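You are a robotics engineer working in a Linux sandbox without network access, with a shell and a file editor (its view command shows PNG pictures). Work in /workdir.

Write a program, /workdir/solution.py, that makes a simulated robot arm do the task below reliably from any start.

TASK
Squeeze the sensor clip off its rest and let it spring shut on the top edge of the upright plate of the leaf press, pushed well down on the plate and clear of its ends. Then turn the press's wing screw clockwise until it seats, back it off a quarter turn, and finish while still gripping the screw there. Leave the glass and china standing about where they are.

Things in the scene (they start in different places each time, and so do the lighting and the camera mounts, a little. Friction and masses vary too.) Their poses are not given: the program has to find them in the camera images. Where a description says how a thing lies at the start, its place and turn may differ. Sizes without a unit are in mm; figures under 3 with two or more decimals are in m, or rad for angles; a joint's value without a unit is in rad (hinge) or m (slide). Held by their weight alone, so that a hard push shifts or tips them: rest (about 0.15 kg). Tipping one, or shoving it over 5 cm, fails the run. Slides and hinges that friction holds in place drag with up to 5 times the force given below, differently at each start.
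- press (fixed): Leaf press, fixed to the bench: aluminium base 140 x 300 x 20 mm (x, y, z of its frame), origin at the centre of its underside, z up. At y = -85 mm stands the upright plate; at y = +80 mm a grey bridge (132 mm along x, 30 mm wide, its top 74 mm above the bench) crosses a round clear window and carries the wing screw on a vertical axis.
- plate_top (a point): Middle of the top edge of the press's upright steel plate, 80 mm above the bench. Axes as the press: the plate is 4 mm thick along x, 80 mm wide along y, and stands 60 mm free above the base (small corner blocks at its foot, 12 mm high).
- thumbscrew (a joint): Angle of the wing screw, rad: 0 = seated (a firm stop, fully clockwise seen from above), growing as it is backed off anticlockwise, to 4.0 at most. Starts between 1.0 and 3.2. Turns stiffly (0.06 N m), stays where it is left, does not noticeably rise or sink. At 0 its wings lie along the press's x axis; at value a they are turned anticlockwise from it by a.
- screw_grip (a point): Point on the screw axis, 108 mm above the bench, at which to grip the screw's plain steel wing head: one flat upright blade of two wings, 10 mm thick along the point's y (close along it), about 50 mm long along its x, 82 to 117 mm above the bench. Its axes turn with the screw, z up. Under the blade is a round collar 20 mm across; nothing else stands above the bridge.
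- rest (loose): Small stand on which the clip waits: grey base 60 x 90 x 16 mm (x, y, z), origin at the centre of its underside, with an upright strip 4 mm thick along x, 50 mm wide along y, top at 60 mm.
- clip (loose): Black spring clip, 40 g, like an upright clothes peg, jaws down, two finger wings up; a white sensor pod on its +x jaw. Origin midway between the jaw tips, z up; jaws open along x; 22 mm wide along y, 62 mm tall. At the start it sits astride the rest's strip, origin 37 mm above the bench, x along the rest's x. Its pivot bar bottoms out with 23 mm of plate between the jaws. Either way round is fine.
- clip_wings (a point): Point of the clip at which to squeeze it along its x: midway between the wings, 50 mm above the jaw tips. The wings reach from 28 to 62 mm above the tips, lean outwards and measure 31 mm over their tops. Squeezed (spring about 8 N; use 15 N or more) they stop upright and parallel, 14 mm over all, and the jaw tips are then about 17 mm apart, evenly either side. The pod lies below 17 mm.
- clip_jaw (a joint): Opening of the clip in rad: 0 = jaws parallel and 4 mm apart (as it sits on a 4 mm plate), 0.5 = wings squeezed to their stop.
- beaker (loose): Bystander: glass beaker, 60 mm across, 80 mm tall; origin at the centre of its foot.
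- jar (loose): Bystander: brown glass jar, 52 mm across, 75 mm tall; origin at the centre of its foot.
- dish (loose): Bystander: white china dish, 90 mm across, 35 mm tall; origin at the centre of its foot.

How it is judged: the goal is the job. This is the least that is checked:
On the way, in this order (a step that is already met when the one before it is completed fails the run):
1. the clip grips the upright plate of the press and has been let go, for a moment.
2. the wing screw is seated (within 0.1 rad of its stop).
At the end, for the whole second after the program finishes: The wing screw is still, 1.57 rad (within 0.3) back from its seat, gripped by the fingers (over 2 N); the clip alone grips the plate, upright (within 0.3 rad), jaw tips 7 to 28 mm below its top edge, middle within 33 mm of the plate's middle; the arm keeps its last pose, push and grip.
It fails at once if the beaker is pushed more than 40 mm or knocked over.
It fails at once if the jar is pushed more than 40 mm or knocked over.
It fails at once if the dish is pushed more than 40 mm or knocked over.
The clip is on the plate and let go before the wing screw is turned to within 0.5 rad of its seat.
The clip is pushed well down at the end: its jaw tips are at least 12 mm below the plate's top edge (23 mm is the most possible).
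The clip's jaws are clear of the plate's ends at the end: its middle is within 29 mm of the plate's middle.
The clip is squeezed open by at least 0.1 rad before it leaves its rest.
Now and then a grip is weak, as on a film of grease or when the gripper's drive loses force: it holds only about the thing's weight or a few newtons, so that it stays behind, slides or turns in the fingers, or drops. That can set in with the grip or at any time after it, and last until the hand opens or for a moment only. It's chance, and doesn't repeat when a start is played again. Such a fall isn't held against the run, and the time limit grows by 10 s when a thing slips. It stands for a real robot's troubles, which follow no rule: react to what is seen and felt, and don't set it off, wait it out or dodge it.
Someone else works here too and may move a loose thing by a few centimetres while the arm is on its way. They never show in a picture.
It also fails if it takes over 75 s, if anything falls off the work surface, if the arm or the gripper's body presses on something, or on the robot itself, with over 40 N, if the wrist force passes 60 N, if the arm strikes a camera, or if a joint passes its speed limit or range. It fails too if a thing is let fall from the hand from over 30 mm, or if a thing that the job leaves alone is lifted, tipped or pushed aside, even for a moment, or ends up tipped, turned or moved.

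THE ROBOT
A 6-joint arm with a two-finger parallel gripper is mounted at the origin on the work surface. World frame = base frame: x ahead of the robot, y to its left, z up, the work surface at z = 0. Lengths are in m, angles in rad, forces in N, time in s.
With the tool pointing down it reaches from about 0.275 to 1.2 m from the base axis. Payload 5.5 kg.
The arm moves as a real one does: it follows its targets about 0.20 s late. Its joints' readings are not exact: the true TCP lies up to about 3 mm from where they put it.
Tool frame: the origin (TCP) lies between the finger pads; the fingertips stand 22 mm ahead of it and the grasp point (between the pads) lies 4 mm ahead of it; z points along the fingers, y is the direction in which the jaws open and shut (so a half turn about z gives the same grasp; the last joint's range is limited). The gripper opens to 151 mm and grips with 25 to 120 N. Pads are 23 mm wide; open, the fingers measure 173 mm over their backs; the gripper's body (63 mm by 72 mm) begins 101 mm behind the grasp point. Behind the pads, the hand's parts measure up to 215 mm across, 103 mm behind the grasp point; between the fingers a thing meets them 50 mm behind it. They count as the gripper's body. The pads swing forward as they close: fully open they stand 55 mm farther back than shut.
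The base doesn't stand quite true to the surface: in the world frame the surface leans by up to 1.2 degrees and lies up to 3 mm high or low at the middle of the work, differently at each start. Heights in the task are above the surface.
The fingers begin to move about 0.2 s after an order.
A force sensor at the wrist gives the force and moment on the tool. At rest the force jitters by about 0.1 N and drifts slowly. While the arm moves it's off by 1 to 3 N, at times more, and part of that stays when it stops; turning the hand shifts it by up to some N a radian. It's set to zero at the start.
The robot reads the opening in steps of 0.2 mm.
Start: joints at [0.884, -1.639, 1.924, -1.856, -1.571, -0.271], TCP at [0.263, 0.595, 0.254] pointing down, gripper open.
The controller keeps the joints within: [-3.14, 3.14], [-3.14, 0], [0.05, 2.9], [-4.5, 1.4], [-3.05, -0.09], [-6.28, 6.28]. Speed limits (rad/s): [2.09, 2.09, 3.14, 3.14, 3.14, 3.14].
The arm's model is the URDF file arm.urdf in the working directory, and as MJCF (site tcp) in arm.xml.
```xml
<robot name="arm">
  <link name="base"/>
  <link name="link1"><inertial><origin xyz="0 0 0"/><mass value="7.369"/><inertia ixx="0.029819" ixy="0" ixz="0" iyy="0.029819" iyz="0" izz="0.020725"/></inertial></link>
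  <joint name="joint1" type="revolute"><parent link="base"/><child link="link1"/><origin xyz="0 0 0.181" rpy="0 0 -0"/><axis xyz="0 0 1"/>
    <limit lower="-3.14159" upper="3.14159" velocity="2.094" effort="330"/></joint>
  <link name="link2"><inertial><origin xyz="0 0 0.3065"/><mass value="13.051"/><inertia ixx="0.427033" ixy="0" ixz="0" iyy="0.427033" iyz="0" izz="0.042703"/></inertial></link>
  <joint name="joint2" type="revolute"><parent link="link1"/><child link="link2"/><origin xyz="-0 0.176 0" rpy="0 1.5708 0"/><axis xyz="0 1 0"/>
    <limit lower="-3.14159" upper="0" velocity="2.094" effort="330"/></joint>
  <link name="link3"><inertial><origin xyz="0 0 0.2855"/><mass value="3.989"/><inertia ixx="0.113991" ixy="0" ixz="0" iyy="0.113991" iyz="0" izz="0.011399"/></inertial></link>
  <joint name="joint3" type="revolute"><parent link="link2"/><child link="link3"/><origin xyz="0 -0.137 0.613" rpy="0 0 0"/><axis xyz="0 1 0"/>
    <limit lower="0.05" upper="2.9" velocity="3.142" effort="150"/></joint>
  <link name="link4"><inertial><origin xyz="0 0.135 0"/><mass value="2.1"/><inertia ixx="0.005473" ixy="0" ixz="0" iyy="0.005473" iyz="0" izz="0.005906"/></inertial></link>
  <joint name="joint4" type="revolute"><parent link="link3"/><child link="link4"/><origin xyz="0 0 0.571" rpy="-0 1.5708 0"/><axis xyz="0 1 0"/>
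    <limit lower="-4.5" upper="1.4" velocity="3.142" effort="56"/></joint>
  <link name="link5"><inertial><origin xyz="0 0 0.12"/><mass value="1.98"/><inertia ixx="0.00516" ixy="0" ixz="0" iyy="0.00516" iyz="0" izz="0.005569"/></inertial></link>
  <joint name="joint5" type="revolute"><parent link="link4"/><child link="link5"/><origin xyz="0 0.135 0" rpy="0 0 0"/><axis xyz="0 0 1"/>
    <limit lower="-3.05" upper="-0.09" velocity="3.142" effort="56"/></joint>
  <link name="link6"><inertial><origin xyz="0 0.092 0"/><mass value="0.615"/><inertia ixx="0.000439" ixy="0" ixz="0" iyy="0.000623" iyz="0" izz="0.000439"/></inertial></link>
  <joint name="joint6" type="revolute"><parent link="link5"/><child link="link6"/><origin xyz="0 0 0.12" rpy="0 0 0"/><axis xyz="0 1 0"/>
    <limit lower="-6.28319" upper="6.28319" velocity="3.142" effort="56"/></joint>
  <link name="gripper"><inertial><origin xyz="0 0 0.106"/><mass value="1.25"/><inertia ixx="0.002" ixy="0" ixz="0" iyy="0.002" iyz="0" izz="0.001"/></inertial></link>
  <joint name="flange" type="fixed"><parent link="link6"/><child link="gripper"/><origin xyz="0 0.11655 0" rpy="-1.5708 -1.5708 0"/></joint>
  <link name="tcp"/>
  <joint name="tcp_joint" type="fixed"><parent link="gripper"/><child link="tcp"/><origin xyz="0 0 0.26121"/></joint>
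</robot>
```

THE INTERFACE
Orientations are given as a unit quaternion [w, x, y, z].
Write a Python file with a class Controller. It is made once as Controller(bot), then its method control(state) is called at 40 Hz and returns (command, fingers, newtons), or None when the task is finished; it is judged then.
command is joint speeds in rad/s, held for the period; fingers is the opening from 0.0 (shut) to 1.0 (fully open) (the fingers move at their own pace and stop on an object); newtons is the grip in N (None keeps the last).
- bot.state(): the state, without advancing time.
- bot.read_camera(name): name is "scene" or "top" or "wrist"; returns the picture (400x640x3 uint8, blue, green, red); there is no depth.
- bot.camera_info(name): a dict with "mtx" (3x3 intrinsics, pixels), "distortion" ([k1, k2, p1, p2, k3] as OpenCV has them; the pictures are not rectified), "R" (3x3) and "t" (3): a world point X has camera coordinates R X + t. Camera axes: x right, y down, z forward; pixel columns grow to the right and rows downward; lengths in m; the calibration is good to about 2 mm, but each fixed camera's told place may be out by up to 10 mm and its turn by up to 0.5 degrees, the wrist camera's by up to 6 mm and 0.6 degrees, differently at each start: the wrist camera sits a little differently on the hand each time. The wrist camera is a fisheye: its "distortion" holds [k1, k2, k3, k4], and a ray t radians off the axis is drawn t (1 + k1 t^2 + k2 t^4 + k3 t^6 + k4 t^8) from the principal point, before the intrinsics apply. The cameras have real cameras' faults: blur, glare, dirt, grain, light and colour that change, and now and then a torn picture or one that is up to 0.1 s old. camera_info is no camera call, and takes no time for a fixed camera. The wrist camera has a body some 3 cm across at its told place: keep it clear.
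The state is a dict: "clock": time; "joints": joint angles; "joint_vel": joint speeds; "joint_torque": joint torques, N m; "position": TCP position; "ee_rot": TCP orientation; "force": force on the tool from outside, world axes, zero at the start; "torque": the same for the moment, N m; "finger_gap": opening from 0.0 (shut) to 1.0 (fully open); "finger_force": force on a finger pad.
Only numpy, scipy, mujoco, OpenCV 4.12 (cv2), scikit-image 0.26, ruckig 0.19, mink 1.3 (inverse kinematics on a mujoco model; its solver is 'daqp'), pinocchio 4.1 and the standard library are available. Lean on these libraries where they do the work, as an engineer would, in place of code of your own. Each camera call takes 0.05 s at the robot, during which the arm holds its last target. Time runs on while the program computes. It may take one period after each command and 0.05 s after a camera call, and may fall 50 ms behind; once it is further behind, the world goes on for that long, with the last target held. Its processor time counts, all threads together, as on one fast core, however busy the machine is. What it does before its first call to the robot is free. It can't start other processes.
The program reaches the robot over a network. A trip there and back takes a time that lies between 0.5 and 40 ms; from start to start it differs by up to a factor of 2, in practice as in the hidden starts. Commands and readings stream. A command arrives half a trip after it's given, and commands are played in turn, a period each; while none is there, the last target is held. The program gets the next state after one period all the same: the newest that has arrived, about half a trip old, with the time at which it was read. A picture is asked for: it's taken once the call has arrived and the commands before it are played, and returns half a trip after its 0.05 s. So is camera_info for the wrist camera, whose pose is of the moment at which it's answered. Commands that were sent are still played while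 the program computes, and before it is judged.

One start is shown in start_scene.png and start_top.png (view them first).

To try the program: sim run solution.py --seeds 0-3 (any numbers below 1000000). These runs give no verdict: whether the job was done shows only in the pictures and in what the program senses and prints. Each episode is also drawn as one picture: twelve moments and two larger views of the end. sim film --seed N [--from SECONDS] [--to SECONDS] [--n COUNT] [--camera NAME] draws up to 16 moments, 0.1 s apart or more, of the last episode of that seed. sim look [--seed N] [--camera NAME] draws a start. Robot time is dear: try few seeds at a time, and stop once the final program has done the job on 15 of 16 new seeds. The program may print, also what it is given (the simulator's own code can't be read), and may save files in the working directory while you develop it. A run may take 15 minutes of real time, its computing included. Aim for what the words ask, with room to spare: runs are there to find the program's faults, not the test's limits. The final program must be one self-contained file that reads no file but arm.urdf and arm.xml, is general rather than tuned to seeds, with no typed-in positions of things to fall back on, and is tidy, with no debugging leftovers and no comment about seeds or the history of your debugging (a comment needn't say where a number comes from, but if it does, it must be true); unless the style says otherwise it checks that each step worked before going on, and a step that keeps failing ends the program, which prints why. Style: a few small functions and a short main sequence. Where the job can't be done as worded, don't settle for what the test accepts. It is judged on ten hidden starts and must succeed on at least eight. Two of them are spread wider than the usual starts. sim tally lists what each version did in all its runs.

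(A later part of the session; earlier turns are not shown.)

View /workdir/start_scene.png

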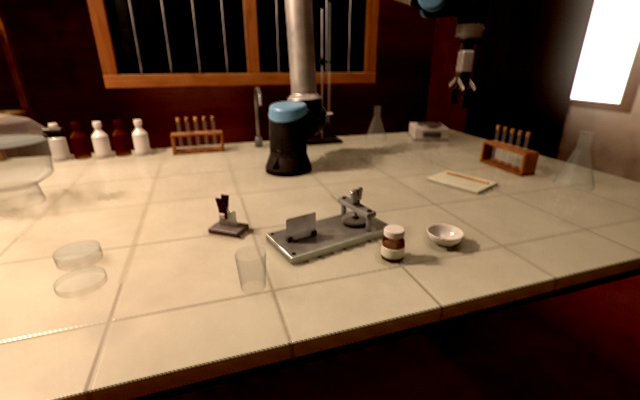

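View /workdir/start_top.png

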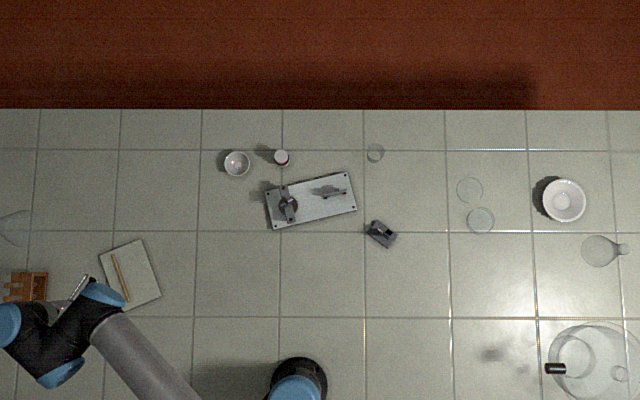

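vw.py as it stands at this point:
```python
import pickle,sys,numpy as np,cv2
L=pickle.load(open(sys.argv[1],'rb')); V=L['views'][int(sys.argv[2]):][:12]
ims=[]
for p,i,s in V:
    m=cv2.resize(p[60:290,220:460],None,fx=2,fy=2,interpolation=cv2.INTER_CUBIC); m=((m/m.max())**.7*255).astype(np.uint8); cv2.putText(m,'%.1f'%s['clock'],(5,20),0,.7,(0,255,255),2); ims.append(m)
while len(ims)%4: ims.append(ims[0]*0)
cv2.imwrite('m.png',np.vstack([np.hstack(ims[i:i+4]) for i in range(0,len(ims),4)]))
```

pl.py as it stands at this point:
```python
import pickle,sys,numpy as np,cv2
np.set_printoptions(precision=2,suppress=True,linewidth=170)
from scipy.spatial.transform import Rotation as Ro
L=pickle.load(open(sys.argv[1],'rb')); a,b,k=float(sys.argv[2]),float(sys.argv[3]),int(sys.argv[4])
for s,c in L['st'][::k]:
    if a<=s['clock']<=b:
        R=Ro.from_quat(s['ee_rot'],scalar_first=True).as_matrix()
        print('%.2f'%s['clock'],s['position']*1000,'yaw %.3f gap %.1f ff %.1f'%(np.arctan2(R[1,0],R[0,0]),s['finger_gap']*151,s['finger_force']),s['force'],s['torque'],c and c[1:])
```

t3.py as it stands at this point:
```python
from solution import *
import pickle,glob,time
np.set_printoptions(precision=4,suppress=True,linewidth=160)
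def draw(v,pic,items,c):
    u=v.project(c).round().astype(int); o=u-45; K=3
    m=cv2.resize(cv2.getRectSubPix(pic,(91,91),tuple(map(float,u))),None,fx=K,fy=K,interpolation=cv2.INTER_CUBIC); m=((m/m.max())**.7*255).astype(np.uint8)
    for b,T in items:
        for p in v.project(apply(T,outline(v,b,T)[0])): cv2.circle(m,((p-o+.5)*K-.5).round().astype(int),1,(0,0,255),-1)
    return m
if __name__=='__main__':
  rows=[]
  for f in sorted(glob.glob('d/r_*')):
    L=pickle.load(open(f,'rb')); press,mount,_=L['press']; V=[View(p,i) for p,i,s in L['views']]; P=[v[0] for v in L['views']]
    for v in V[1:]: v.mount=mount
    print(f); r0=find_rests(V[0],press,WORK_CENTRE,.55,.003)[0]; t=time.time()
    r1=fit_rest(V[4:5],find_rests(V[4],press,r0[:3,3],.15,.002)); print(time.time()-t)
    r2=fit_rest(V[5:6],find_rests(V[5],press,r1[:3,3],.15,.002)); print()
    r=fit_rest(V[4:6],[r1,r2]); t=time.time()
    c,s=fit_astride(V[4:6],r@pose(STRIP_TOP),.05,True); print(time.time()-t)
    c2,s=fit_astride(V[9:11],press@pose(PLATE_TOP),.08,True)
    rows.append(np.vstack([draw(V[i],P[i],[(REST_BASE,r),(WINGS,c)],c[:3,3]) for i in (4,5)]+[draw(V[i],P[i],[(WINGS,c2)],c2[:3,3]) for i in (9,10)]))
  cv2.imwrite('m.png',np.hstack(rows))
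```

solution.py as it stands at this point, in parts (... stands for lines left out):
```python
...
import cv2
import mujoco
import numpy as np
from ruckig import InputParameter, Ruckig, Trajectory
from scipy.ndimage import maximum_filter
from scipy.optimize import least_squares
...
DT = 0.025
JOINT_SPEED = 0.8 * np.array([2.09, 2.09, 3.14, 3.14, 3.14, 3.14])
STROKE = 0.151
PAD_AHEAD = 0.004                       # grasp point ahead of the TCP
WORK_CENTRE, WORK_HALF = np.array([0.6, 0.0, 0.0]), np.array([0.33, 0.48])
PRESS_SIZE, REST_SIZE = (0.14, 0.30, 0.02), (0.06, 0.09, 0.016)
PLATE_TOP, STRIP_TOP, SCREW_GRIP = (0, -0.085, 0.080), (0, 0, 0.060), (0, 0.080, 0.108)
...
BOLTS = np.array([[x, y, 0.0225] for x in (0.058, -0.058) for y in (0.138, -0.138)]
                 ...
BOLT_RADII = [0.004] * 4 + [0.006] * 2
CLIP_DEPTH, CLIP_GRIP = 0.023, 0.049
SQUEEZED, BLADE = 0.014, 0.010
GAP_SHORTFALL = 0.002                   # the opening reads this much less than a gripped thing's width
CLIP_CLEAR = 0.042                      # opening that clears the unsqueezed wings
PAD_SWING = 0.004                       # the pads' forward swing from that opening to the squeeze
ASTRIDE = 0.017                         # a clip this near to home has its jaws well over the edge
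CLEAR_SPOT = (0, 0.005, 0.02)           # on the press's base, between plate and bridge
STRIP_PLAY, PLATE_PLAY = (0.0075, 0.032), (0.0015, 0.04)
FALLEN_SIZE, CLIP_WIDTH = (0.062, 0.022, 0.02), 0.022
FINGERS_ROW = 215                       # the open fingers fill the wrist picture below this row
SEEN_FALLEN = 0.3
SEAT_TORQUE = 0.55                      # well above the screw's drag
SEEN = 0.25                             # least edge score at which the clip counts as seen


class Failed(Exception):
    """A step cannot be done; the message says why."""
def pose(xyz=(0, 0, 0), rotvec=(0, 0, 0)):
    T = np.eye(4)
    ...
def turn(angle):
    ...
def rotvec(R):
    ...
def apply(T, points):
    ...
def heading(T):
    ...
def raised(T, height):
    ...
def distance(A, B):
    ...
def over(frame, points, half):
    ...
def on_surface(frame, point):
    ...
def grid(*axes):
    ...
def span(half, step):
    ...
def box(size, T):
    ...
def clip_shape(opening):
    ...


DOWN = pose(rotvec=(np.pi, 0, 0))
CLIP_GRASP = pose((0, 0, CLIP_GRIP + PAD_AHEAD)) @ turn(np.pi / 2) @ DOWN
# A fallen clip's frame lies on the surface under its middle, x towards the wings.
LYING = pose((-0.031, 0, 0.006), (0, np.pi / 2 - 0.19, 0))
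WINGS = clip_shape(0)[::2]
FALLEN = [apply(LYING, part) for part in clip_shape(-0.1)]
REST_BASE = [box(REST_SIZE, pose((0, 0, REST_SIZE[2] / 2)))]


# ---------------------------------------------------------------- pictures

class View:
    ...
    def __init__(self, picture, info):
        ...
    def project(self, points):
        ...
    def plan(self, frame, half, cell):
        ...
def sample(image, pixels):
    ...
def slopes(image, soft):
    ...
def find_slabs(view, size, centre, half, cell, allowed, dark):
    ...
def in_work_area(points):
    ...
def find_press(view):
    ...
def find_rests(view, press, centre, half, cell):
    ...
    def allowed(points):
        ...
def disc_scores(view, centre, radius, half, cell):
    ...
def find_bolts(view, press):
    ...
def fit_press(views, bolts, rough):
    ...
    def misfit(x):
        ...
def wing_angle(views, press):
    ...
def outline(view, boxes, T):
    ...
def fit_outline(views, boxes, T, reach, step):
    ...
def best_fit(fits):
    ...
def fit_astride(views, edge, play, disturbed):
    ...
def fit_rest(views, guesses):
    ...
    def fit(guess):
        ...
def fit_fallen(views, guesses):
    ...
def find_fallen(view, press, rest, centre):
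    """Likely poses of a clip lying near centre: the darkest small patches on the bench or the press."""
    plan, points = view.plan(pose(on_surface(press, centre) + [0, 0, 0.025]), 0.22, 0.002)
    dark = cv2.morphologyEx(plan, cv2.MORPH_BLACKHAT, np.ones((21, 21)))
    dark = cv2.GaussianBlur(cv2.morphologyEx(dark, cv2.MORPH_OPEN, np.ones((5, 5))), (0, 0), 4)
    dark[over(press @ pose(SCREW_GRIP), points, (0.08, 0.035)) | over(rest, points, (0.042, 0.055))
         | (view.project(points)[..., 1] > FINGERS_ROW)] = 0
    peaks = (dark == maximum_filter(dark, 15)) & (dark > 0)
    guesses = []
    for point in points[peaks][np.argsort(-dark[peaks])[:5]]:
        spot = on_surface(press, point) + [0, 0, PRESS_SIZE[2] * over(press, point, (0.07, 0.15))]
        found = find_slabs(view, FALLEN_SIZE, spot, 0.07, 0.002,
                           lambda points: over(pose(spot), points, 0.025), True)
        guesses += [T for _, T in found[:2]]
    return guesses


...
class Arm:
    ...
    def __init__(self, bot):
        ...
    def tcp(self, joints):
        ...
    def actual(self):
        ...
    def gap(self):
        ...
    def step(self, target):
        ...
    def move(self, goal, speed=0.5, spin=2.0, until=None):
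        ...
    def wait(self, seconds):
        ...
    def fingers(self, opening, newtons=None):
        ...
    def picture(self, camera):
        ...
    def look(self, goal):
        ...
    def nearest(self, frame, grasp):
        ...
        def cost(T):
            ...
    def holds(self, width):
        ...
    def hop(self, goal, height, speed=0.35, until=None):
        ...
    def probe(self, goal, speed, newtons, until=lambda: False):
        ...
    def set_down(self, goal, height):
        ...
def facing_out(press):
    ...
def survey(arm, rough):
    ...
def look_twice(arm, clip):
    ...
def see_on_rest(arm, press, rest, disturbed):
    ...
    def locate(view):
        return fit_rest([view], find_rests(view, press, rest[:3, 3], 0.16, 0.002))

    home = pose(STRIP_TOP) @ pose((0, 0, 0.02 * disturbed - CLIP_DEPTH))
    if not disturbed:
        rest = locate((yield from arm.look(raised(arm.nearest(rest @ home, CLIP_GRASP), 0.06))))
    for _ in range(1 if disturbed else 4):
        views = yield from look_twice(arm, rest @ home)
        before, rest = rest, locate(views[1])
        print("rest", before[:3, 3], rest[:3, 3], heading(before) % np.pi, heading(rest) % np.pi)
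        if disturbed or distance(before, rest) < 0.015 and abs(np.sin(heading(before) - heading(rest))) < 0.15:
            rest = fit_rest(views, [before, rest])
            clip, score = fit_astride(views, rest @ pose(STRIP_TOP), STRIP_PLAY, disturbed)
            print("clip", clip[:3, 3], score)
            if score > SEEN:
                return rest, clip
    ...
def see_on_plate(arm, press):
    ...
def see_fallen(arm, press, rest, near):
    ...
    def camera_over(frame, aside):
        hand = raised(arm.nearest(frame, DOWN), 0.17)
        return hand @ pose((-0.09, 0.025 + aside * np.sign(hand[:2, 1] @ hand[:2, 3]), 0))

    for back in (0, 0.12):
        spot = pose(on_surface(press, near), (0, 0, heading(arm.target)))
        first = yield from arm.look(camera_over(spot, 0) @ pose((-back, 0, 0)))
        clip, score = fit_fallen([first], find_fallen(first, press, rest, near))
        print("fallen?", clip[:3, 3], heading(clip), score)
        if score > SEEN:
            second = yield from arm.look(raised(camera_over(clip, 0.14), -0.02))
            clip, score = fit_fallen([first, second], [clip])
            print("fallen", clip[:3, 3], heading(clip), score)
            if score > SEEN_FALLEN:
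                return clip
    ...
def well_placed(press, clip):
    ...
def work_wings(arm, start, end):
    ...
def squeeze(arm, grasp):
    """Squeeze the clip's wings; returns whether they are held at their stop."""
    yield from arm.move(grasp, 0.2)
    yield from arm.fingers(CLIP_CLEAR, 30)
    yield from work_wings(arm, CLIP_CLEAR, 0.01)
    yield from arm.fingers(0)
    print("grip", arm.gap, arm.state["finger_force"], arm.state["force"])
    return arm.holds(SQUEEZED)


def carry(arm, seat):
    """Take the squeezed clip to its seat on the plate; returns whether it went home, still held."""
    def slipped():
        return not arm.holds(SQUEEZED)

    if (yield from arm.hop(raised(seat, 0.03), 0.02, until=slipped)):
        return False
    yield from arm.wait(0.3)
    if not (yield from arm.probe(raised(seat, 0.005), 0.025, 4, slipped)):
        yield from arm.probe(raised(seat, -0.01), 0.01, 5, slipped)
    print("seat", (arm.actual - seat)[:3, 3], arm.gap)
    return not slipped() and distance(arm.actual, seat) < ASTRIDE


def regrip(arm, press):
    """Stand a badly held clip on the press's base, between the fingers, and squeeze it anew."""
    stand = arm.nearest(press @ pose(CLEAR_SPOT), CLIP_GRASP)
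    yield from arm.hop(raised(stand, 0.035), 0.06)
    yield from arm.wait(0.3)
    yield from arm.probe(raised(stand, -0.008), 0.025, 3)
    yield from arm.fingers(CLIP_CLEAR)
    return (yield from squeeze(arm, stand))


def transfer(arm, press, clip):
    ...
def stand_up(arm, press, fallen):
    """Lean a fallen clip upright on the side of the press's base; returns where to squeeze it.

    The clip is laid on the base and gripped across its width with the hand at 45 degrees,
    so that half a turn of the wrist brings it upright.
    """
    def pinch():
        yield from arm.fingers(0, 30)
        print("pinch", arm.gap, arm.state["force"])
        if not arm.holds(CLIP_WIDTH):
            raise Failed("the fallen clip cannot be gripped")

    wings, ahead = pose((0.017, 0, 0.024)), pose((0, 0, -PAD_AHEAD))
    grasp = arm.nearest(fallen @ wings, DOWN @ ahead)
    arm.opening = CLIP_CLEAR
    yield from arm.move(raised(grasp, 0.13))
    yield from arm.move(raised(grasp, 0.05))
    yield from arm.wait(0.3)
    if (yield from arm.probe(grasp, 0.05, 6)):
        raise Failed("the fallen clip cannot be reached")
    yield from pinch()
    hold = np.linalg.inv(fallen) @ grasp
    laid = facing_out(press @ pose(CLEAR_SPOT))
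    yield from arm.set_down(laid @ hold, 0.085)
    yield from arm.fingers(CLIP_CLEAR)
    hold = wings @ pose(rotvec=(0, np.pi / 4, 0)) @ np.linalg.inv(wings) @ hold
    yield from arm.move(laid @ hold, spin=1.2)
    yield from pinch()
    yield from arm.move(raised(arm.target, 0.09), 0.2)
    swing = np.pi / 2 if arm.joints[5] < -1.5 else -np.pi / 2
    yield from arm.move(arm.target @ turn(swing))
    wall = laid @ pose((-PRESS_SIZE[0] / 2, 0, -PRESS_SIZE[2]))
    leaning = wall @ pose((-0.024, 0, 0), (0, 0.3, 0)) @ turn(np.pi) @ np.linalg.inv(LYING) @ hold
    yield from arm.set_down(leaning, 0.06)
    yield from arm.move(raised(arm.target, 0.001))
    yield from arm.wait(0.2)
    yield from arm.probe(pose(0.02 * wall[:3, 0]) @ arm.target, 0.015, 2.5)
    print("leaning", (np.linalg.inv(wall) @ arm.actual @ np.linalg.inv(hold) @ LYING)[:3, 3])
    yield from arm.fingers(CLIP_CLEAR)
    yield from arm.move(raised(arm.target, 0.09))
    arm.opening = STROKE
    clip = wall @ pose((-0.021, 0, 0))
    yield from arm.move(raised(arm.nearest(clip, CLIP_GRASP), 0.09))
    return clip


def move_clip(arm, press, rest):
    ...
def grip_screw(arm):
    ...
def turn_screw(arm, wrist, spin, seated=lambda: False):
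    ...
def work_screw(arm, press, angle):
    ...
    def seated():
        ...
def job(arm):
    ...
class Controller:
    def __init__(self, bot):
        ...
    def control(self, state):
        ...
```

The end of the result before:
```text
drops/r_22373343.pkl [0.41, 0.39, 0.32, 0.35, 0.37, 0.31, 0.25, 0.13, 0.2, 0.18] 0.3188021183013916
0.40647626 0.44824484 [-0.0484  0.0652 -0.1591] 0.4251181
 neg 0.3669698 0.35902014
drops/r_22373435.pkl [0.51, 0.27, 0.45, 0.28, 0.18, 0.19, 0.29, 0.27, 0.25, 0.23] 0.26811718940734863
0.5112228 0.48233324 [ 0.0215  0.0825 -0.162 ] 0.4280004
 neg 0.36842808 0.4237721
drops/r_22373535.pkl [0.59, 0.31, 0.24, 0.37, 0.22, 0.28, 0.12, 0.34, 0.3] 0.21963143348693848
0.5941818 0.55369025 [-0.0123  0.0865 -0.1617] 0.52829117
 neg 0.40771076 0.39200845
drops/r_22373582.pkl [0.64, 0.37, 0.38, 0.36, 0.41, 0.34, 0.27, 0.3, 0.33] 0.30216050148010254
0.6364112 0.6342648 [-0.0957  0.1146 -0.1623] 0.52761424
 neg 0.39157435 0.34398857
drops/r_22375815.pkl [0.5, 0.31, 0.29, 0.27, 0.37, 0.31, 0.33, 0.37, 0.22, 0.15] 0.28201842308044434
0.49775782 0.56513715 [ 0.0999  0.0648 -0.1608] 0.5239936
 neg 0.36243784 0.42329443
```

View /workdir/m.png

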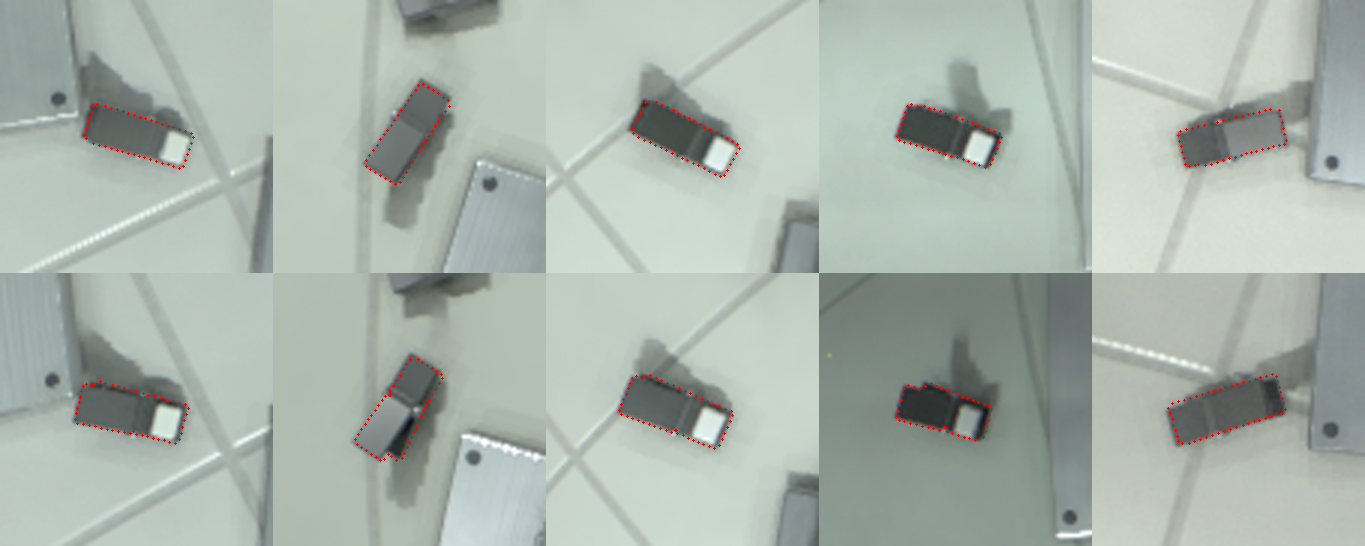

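```bash
cd /workdir; python - <<'E'
s=open('solution.py').read()
s=s.replace("np.argsort(-dark[peaks])[:5]","np.argsort(-dark[peaks])[:3]")
s=s.replace('''        clip, score = fit_fallen([first], find_fallen(first, press, rest, near))
        print("fallen?", clip[:3, 3], heading(clip), score)
''','''        guesses = find_fallen(first, press, rest, near)
        clip, score = fit_fallen([first], guesses)
        print("fallen?", clip[:3, 3], heading(clip), score)
''').replace("fit_fallen([first, second], [clip])","fit_fallen([first, second], guesses)").replace("SEEN_FALLEN = 0.3","SEEN_FALLEN = 0.35").replace("        if score > SEEN:\n            second","        if score > SEEN_FALLEN:\n            second")
open('solution.py','w').write(s)
E
cat > inj.py <<'E'
_C2 = Controller
class Controller(_C2):
    t0 = None; fired = None; over = False; u = _tm.time() * 7 % 1
    def control(self, st):
        c = _C2.control(self, st)
        if c is None or self.over: return c
        gap, t = st["finger_gap"] * .151, st["clock"]
        lo, hi = (.007, .0095) if MODE == "screw" else (.011, .013)
        if self.t0 is None and lo < gap < hi and st["finger_force"] > 20: self.t0, self.p0 = t, st["position"]
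        if self.t0 is None: return c
        d = st["position"] - self.p0
        if self.fired is None:
            go = {"drop": np.hypot(*d[:2]) > .002 + .1 * self.u, "weak": np.hypot(*d[:2]) > .03, "stay": d[2] > .001 + .003 * self.u,
                  "high": np.hypot(*d[:2]) > .1 and st["position"][2] - self.p0[2] < .037, "screw": t > self.t0 + .6 + self.u}[MODE]
            if go: self.fired = t; print("INJECT", MODE, d)
            return c
        if MODE == "drop" and t > self.fired + .3 or c[1] * .151 > .04: self.over = True; return c
        return c[0], {"drop": .04, "weak": .028, "stay": .034, "high": .034, "screw": .022}[MODE] / .151, c[2]
E
cat > go.sh <<'E'
cat solution.py rec_tail.py > rec.py; if [ -n "$2" ]; then echo "MODE='$2'" >> rec.py; cat inj.py >> rec.py; fi; sim run rec.py --seeds $1
E
sh go.sh 23-24 drop
```

```text
seed 23: ran (39.63 s, 2.95 s of it while the program computed)
  peaks (forces smoothed over 0.04 s; joint_speed as a share of its limit): {'wrist_N': 13.71, 'joint_speed': 0.75}
  printed:
    [8.4] press [ 0.6476  0.092  -0.0011] [-0.0114 -0.0073 -0.2725] 0.1172 [6, 6, 6] 2.1991 0.1271
    [14.7] rest [ 0.5604 -0.1917  0.002 ] [ 0.5604 -0.1923  0.0019] 0.0150 0.0150
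    [14.7] clip [ 0.5608 -0.1966  0.0389] 0.4711
    [17.5] grip 0.0120 30.0372 [1.1266 0.0931 8.2012]
    [18.9] INJECT drop [0.0042 0.0165 0.0671]
    [19.2] the clip slipped 0.0158 3.6105 [ 0.5887 -0.108   0.1638]
    [25.8] grip -0.0000 0.0000 [-0.0472  0.0972  0.0373]
    [28.4] fallen? [0.6134 0.0214 0.0195] -1.8367 0.4109
    [30.1] fallen [0.6219 0.0274 0.0195] 1.1799 0.3210
    [32.2] fallen? [ 0.6344 -0.0944  0.0013] 2.9684 0.4819
    [34.3] fallen [ 0.6343 -0.0941  0.0013] 2.9559 0.4752
    [38.3] pinch 0.0129 [-1.6413  0.1943  5.7798]
    [38.3] stopped: the fallen clip cannot be gripped
    log d/r_22420506.pkl
seed 24: stopped at 32.29 s: the force at the wrist passed 60 N (32.29 s, 2.08 s of it while the program computed)
  peaks (forces smoothed over 0.04 s; joint_speed as a share of its limit): {'wrist_N': 60.24, 'joint_speed': 0.7}
  printed:
    [8.2] press [0.6195 0.0572 0.    ] [ 0.0145 -0.0121  0.0024] 0.0927 [6, 5, 6] 2.5482 0.1819
    [14.1] rest [ 0.4223 -0.2822 -0.0072] [ 0.421  -0.2791 -0.0073] 2.4162 2.4126
    [14.1] clip [ 0.4236 -0.2787  0.0298] 0.3342
    [16.9] grip 0.0120 29.5848 [ 0.3665 -0.9937  6.3327]
    [18.5] INJECT drop [0.0251 0.0327 0.0754]
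    [18.7] the clip slipped 0.0134 8.5133 [ 0.499  -0.1842  0.1629]
    [25.4] grip 0.0000 0.0000 [ 0.0699  0.0169 -0.1885]
    [28.1] fallen? [ 0.596  -0.0615  0.0181] 1.7296 0.4323
    [29.8] fallen [ 0.5933 -0.0528  0.0181] -0.8390 0.3755
seed 23 drawn, picture: /workdir/pics/film_25_23.png
seed 24 drawn, picture: /workdir/pics/film_25_24.png
2 run
```

```bash
cd /workdir; python vw.py d/r_22420506.pkl 7; cp m.png m0.png; sim film --seed 24 --from 25 --to 32.3 --n 8 --camera wrist; python pl.py d/r_22420506.pkl 36 38.3 4
```

View /workdir/m0.png

View /workdir/pics/film_25_24.png

```text
picture: /workdir/pics/part_0_24.png
36.04 [618.18 -91.07 134.4 ] yaw -0.186 gap 41.9 ff 0.0 [-0.73 -0.47  0.75] [ 0.   -0.02  0.02] (0.27814569536423844, 30)
36.14 [618.07 -91.12 113.97] yaw -0.186 gap 41.9 ff 0.0 [-0.17 -0.43 -0.05] [ 0.01 -0.01 -0.01] (0.27814569536423844, 30)
36.24 [617.65 -90.97  96.05] yaw -0.186 gap 41.9 ff 0.0 [-0.09 -0.48 -1.78] [ 0.   -0.01  0.02] (0.27814569536423844, 30)
36.34 [617.39 -90.87  85.71] yaw -0.186 gap 41.9 ff 0.0 [-0.1  -1.02 -1.27] [0.02 0.01 0.01] (0.27814569536423844, 30)
36.44 [617.39 -90.87  81.45] yaw -0.186 gap 41.9 ff 0.0 [-0.24 -0.32 -0.09] [ 0.02 -0.   -0.01] (0.27814569536423844, 30)
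36.54 [617.51 -90.91  79.99] yaw -0.186 gap 41.9 ff 0.0 [-0.18 -0.15 -0.04] [ 0.01 -0.01  0.01] (0.27814569536423844, 30)
36.64 [617.55 -90.93  79.5 ] yaw -0.186 gap 41.9 ff 0.0 [-0.22 -0.14 -0.04] [ 0.   -0.01  0.  ] (0.27814569536423844, 30)
36.74 [617.59 -90.94  79.17] yaw -0.186 gap 41.9 ff 0.0 [-0.3  -0.14  0.31] [ 0.01 -0.    0.  ] (0.27814569536423844, 30)
36.84 [617.71 -90.98  77.41] yaw -0.186 gap 41.9 ff 0.0 [-0.14 -0.3  -0.17] [ 0. -0. -0.] (0.27814569536423844, 30)
36.94 [617.69 -90.97  73.73] yaw -0.186 gap 41.9 ff 0.0 [ 0.08 -0.59  0.19] [ 0.01 -0.01  0.  ] (0.27814569536423844, 30)
37.04 [617.65 -90.97  69.19] yaw -0.186 gap 41.9 ff 0.0 [-0.28 -0.54 -0.21] [ 0.01  0.   -0.01] (0.27814569536423844, 30)
37.14 [617.63 -90.96  64.33] yaw -0.186 gap 41.9 ff 0.0 [-0.   -0.37  0.41] [ 0.02 -0.01  0.01] (0.27814569536423844, 30)
37.24 [617.62 -90.95  59.39] yaw -0.186 gap 41.9 ff 0.0 [-0.01  0.14 -0.23] [ 0.01 -0.01  0.01] (0.27814569536423844, 30)
37.34 [617.62 -90.96  54.41] yaw -0.186 gap 41.9 ff 0.0 [ 0.06  0.02 -0.08] [-0.01 -0.02  0.02] (0.27814569536423844, 30)
37.44 [617.62 -90.95  49.41] yaw -0.186 gap 41.9 ff 0.0 [ 0.27 -0.36  0.28] [ 0.02 -0.01  0.01] (0.27814569536423844, 30)
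37.54 [617.62 -90.96  44.41] yaw -0.186 gap 41.9 ff 0.0 [ 0.25 -0.31  0.02] [ 0.01 -0.    0.01] (0.27814569536423844, 30)
37.64 [617.63 -90.94  39.42] yaw -0.186 gap 41.9 ff 0.0 [-0.49 -0.11  0.01] [ 0.01  0.   -0.01] (0.27814569536423844, 30)
37.74 [617.59 -90.94  34.58] yaw -0.186 gap 41.9 ff 0.0 [-0.35 -0.52  0.15] [-0. -0.  0.] (0.0, 30)
37.84 [617.49 -90.9   31.3 ] yaw -0.186 gap 41.9 ff 0.0 [-0.18 -0.08 -0.04] [0.02 0.01 0.02] (0.0, 30)
37.94 [617.51 -90.91  29.95] yaw -0.186 gap 41.4 ff 0.0 [ 0.05 -0.45 -0.25] [-0.   -0.01 -0.01] (0.0, 30)
38.04 [617.55 -90.95  29.49] yaw -0.186 gap 26.3 ff 0.0 [-0.19 -0.74 -0.22] [-0.07  0.02 -0.01] (0.0, 30)
38.14 [617.72 -90.98  29.47] yaw -0.186 gap 12.9 ff 30.8 [-0.91 -0.1   6.92] [-0.02  0.17 -0.01] (0.0, 30)
38.24 [617.89 -91.07  29.61] yaw -0.186 gap 12.9 ff 30.8 [-1.64  0.24  5.67] [0.18 0.49 0.01] (0.0, 30)
```

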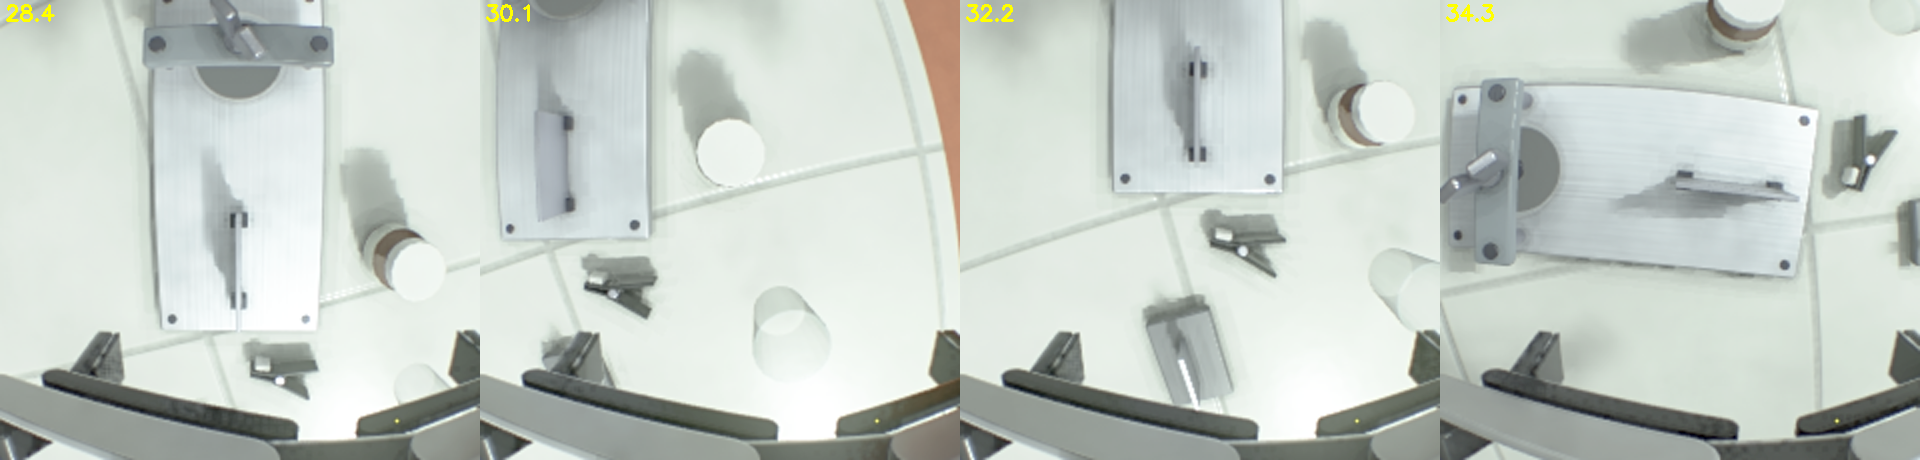

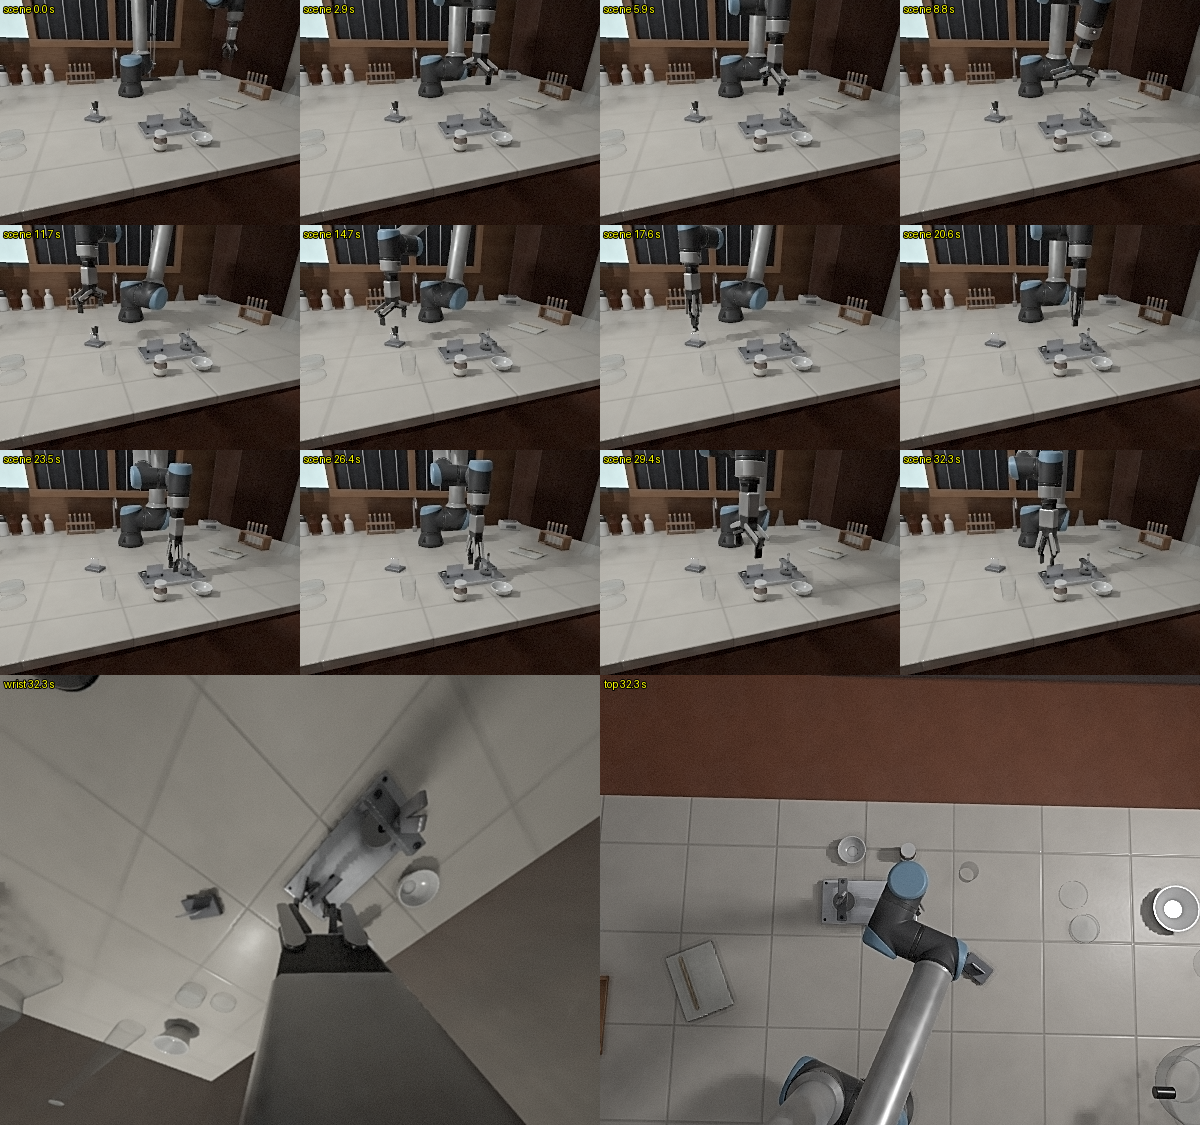

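View /workdir/pics/part_0_24.png

```bash
cd /workdir; cat > t6.py <<'E'
from solution import *
from t3 import draw
import pickle
L=pickle.load(open('d/r_22420506.pkl','rb')); press,mount,_=L['press']; V=[View(p,i) for p,i,s in L['views']]; P=[v[0] for v in L['views']]
for v in V[1:]: v.mount=mount
SIDE=pose((-.031,0,.011),np.ones(3)*2*np.pi/3/3**.5); print(SIDE); ims=[]
for o in (0,-.1,-.15,-.2,-.25):
    B=[apply(SIDE,b) for b in clip_shape(o)]
    c,s=fit_outline(V[-3:],B,pose((.6343,-.0941,.0013),(0,0,2.9559)),(.02,.012,0,0,0,.3),[.0015]*3+[.05]*3); print(o,s,c[:3,3],heading(c))
    ims.append(draw(V[-2],P[-2],[(B,c)],c[:3,3]))
cv2.imwrite('m.png',np.hstack(ims))
E
python t6.py
```

View /workdir/m.png

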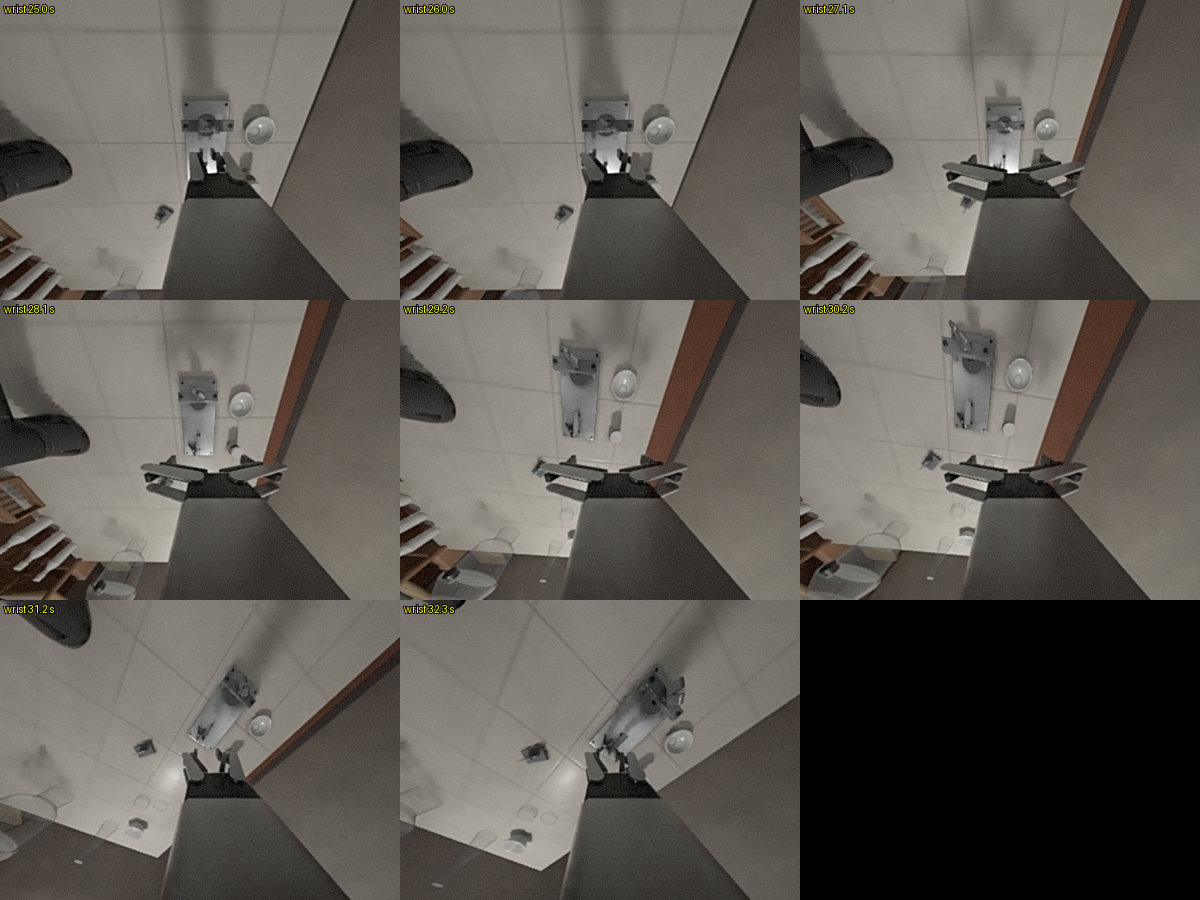

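```text
[[ 0.     0.     1.    -0.031]
 [ 1.     0.     0.     0.   ]
 [ 0.     1.     0.     0.011]
 [ 0.     0.     0.     1.   ]]
0 0.27602905 [ 0.6231 -0.0966  0.0013] 2.7309
-0.1 0.27533844 [ 0.6347 -0.0966  0.0013] 2.8059000000000003
-0.15 0.2778668 [ 0.6351 -0.0967  0.0013] 2.7809000000000004
-0.2 0.2651568 [ 0.635  -0.0969  0.0013] 2.7934
-0.25 0.25486335 [ 0.6221 -0.0961  0.0013] 2.8434000000000004
```

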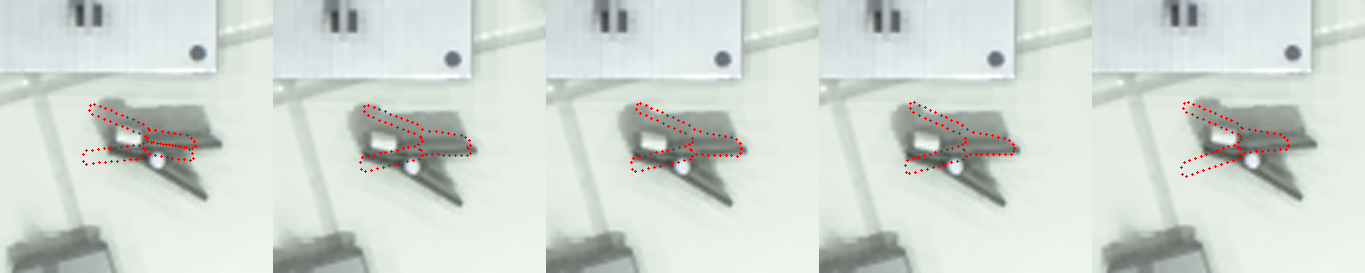

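```bash
cd /workdir; sed -i 's/(0,0,2.9559)/(0,0,2.9559-np.pi-.2)/' t6.py; python t6.py
```

View /workdir/m.png

```text
[[ 0.     0.     1.    -0.031]
 [ 1.     0.     0.     0.   ]
 [ 0.     1.     0.     0.011]
 [ 0.     0.     0.     1.   ]]
0 0.35636652 [ 0.6333 -0.1087  0.0013] -0.48569265358979297
-0.1 0.39470035 [ 0.6338 -0.1095  0.0013] -0.460692653589793
-0.15 0.40196276 [ 0.6346 -0.1096  0.0013] -0.460692653589793
-0.2 0.3872198 [ 0.6338 -0.1093  0.0013] -0.4606926535897929
-0.25 0.37573302 [ 0.6338 -0.1093  0.0013] -0.39819265358979294
```

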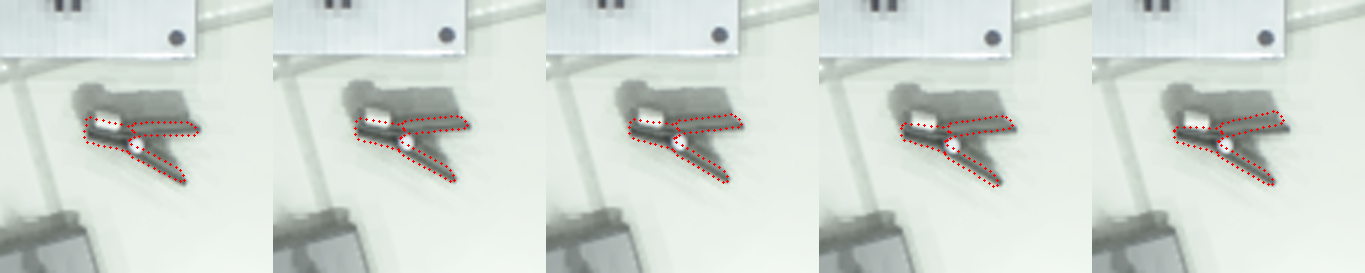

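```bash
cd /workdir; python - <<'E'
s=open('solution.py').read()
def rep(a,b):
    global s
    assert a in s,a
    s=s.replace(a,b)
rep('''    dark[over(press @ pose(SCREW_GRIP), points, (0.08, 0.035)) | over(rest, points, (0.042, 0.055))
         | (view.project(points)[..., 1] > FINGERS_ROW)] = 0
''','''    for thing, half in ((press @ pose(SCREW_GRIP), (0.08, 0.035)), (rest, (0.042, 0.055)),
                        (press @ pose(PLATE_TOP), (0.025, 0.05))):
        dark[over(thing, points, half)] = 0
    dark[view.project(points)[..., 1] > FINGERS_ROW] = 0
''')
rep("SEEN_FALLEN = 0.35","SEEN_FALLEN = 0.38")
rep('''    yield from arm.move(raised(grasp, 0.05))
    yield from arm.wait(0.3)
    if (yield from arm.probe(grasp, 0.05, 6)):''','''    yield from arm.move(raised(grasp, 0.085))
    yield from arm.wait(0.3)
    if (yield from arm.probe(grasp, 0.035, 5)):''')
rep('''    yield from arm.hop(raised(stand, 0.035), 0.06)
''','''    if (yield from arm.hop(raised(stand, 0.035), 0.06, until=lambda: arm.gap < EMPTY)):
        return False
''')
rep('''        yield from arm.wait(0.3)
        if arm.gap < 0.008 or''','''        yield from arm.fingers(0)
        if arm.gap < EMPTY or''')
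rep("CLEAR_SPOT = ","EMPTY = 0.006                           # fingers that close further hold nothing\nCLEAR_SPOT = ")
rep("clip_shape(-0.1)","clip_shape(-0.15)")
open('solution.py','w').write(s)
E
sed -i 's/np.hypot(\*d\[:2\]) > .002 + .1 \* self.u/np.hypot(*d[:2]) > .001 + .012 * self.u/' inj.py; sh go.sh 25-26 drop
```

```text
seed 25: ran (68.28 s, 2.16 s of it while the program computed)
  peaks (forces smoothed over 0.04 s; joint_speed as a share of its limit): {'wrist_N': 25.95, 'joint_speed': 0.64}
  printed:
    [8.4] press [ 0.563   0.0311 -0.0013] [-0.0075  0.0164 -0.0937] 0.1346 [6, 6, 6] 2.2340 0.1534
    [14.6] rest [ 0.4134 -0.3154  0.0037] [ 0.4125 -0.3195  0.0035] 2.9949 3.0063
    [14.6] clip [ 0.4126 -0.3291  0.0405] 0.4806
    [17.4] grip 0.0120 29.4267 [-0.4459 -0.791   6.9706]
    [18.7] INJECT drop [0.0041 0.009  0.0652]
    [19.0] the clip slipped 0.0158 3.6077 [ 0.4489 -0.2618  0.1633]
    [21.8] fallen? [ 0.5293 -0.1621  0.0009] -2.7114 0.5995
    [23.7] fallen [ 0.5305 -0.1621  0.0009] 0.3927 0.6380
    [29.1] pinch 0.0204 [0.2922 0.2119 1.31  ]
    [35.3] pinch 0.0204 [-0.3307 -0.056   0.8738]
    [41.7] leaning [-0.0142 -0.      0.0051]
    [47.2] grip 0.0118 30.4375 [ 0.1718 -0.0822  0.4125]
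    [52.0] seat [ 0.0002 -0.0001  0.0011] 0.0118
    [56.3] astride 0.4134 0.4531 [ 0.0015 -0.001  -0.023 ] [ 0.0023  0.0004 -0.0262] 0.0500
    [60.2] screw grip 0.0082 [-6.189  -0.9322  9.9227]
    [64.3] seated 0.0103
    [67.0] end 1.5706 0.0082 [-4.9466 -0.9712  8.5009]
    log d/r_22438606.pkl
seed 26: ran (29.25 s, 2.35 s of it while the program computed)
  peaks (forces smoothed over 0.04 s; joint_speed as a share of its limit): {'wrist_N': 20.82, 'joint_speed': 0.67}
  printed:
    [8.6] press [ 0.4252  0.0457 -0.0043] [-0.0068  0.0042  0.1476] 0.0982 [6, 6, 6] 2.5831 0.1667
    [14.3] rest [ 0.4942 -0.2766 -0.0022] [ 0.4927 -0.2749 -0.0022] 2.5629 2.5515
    [14.3] clip [ 0.4859 -0.2945  0.0348] 0.4297
    [17.1] grip 0.0120 29.5598 [ 0.6319 -0.5741  8.6841]
    [18.4] INJECT drop [-0.0025  0.011   0.0676]
    [18.7] the clip slipped 0.0134 8.8475 [ 0.4736 -0.2243  0.1606]
    [21.5] fallen? [ 0.5334 -0.1246 -0.0035] -2.5669 0.4579
    [23.3] fallen [ 0.5312 -0.1263 -0.0035] 0.7372 0.4538
    [27.8] stopped: the fallen clip cannot be reached
    log d/r_22434193.pkl
seed 25 drawn, picture: /workdir/pics/film_27_25.png
seed 26 drawn, picture: /workdir/pics/film_27_26.png
2 run
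```

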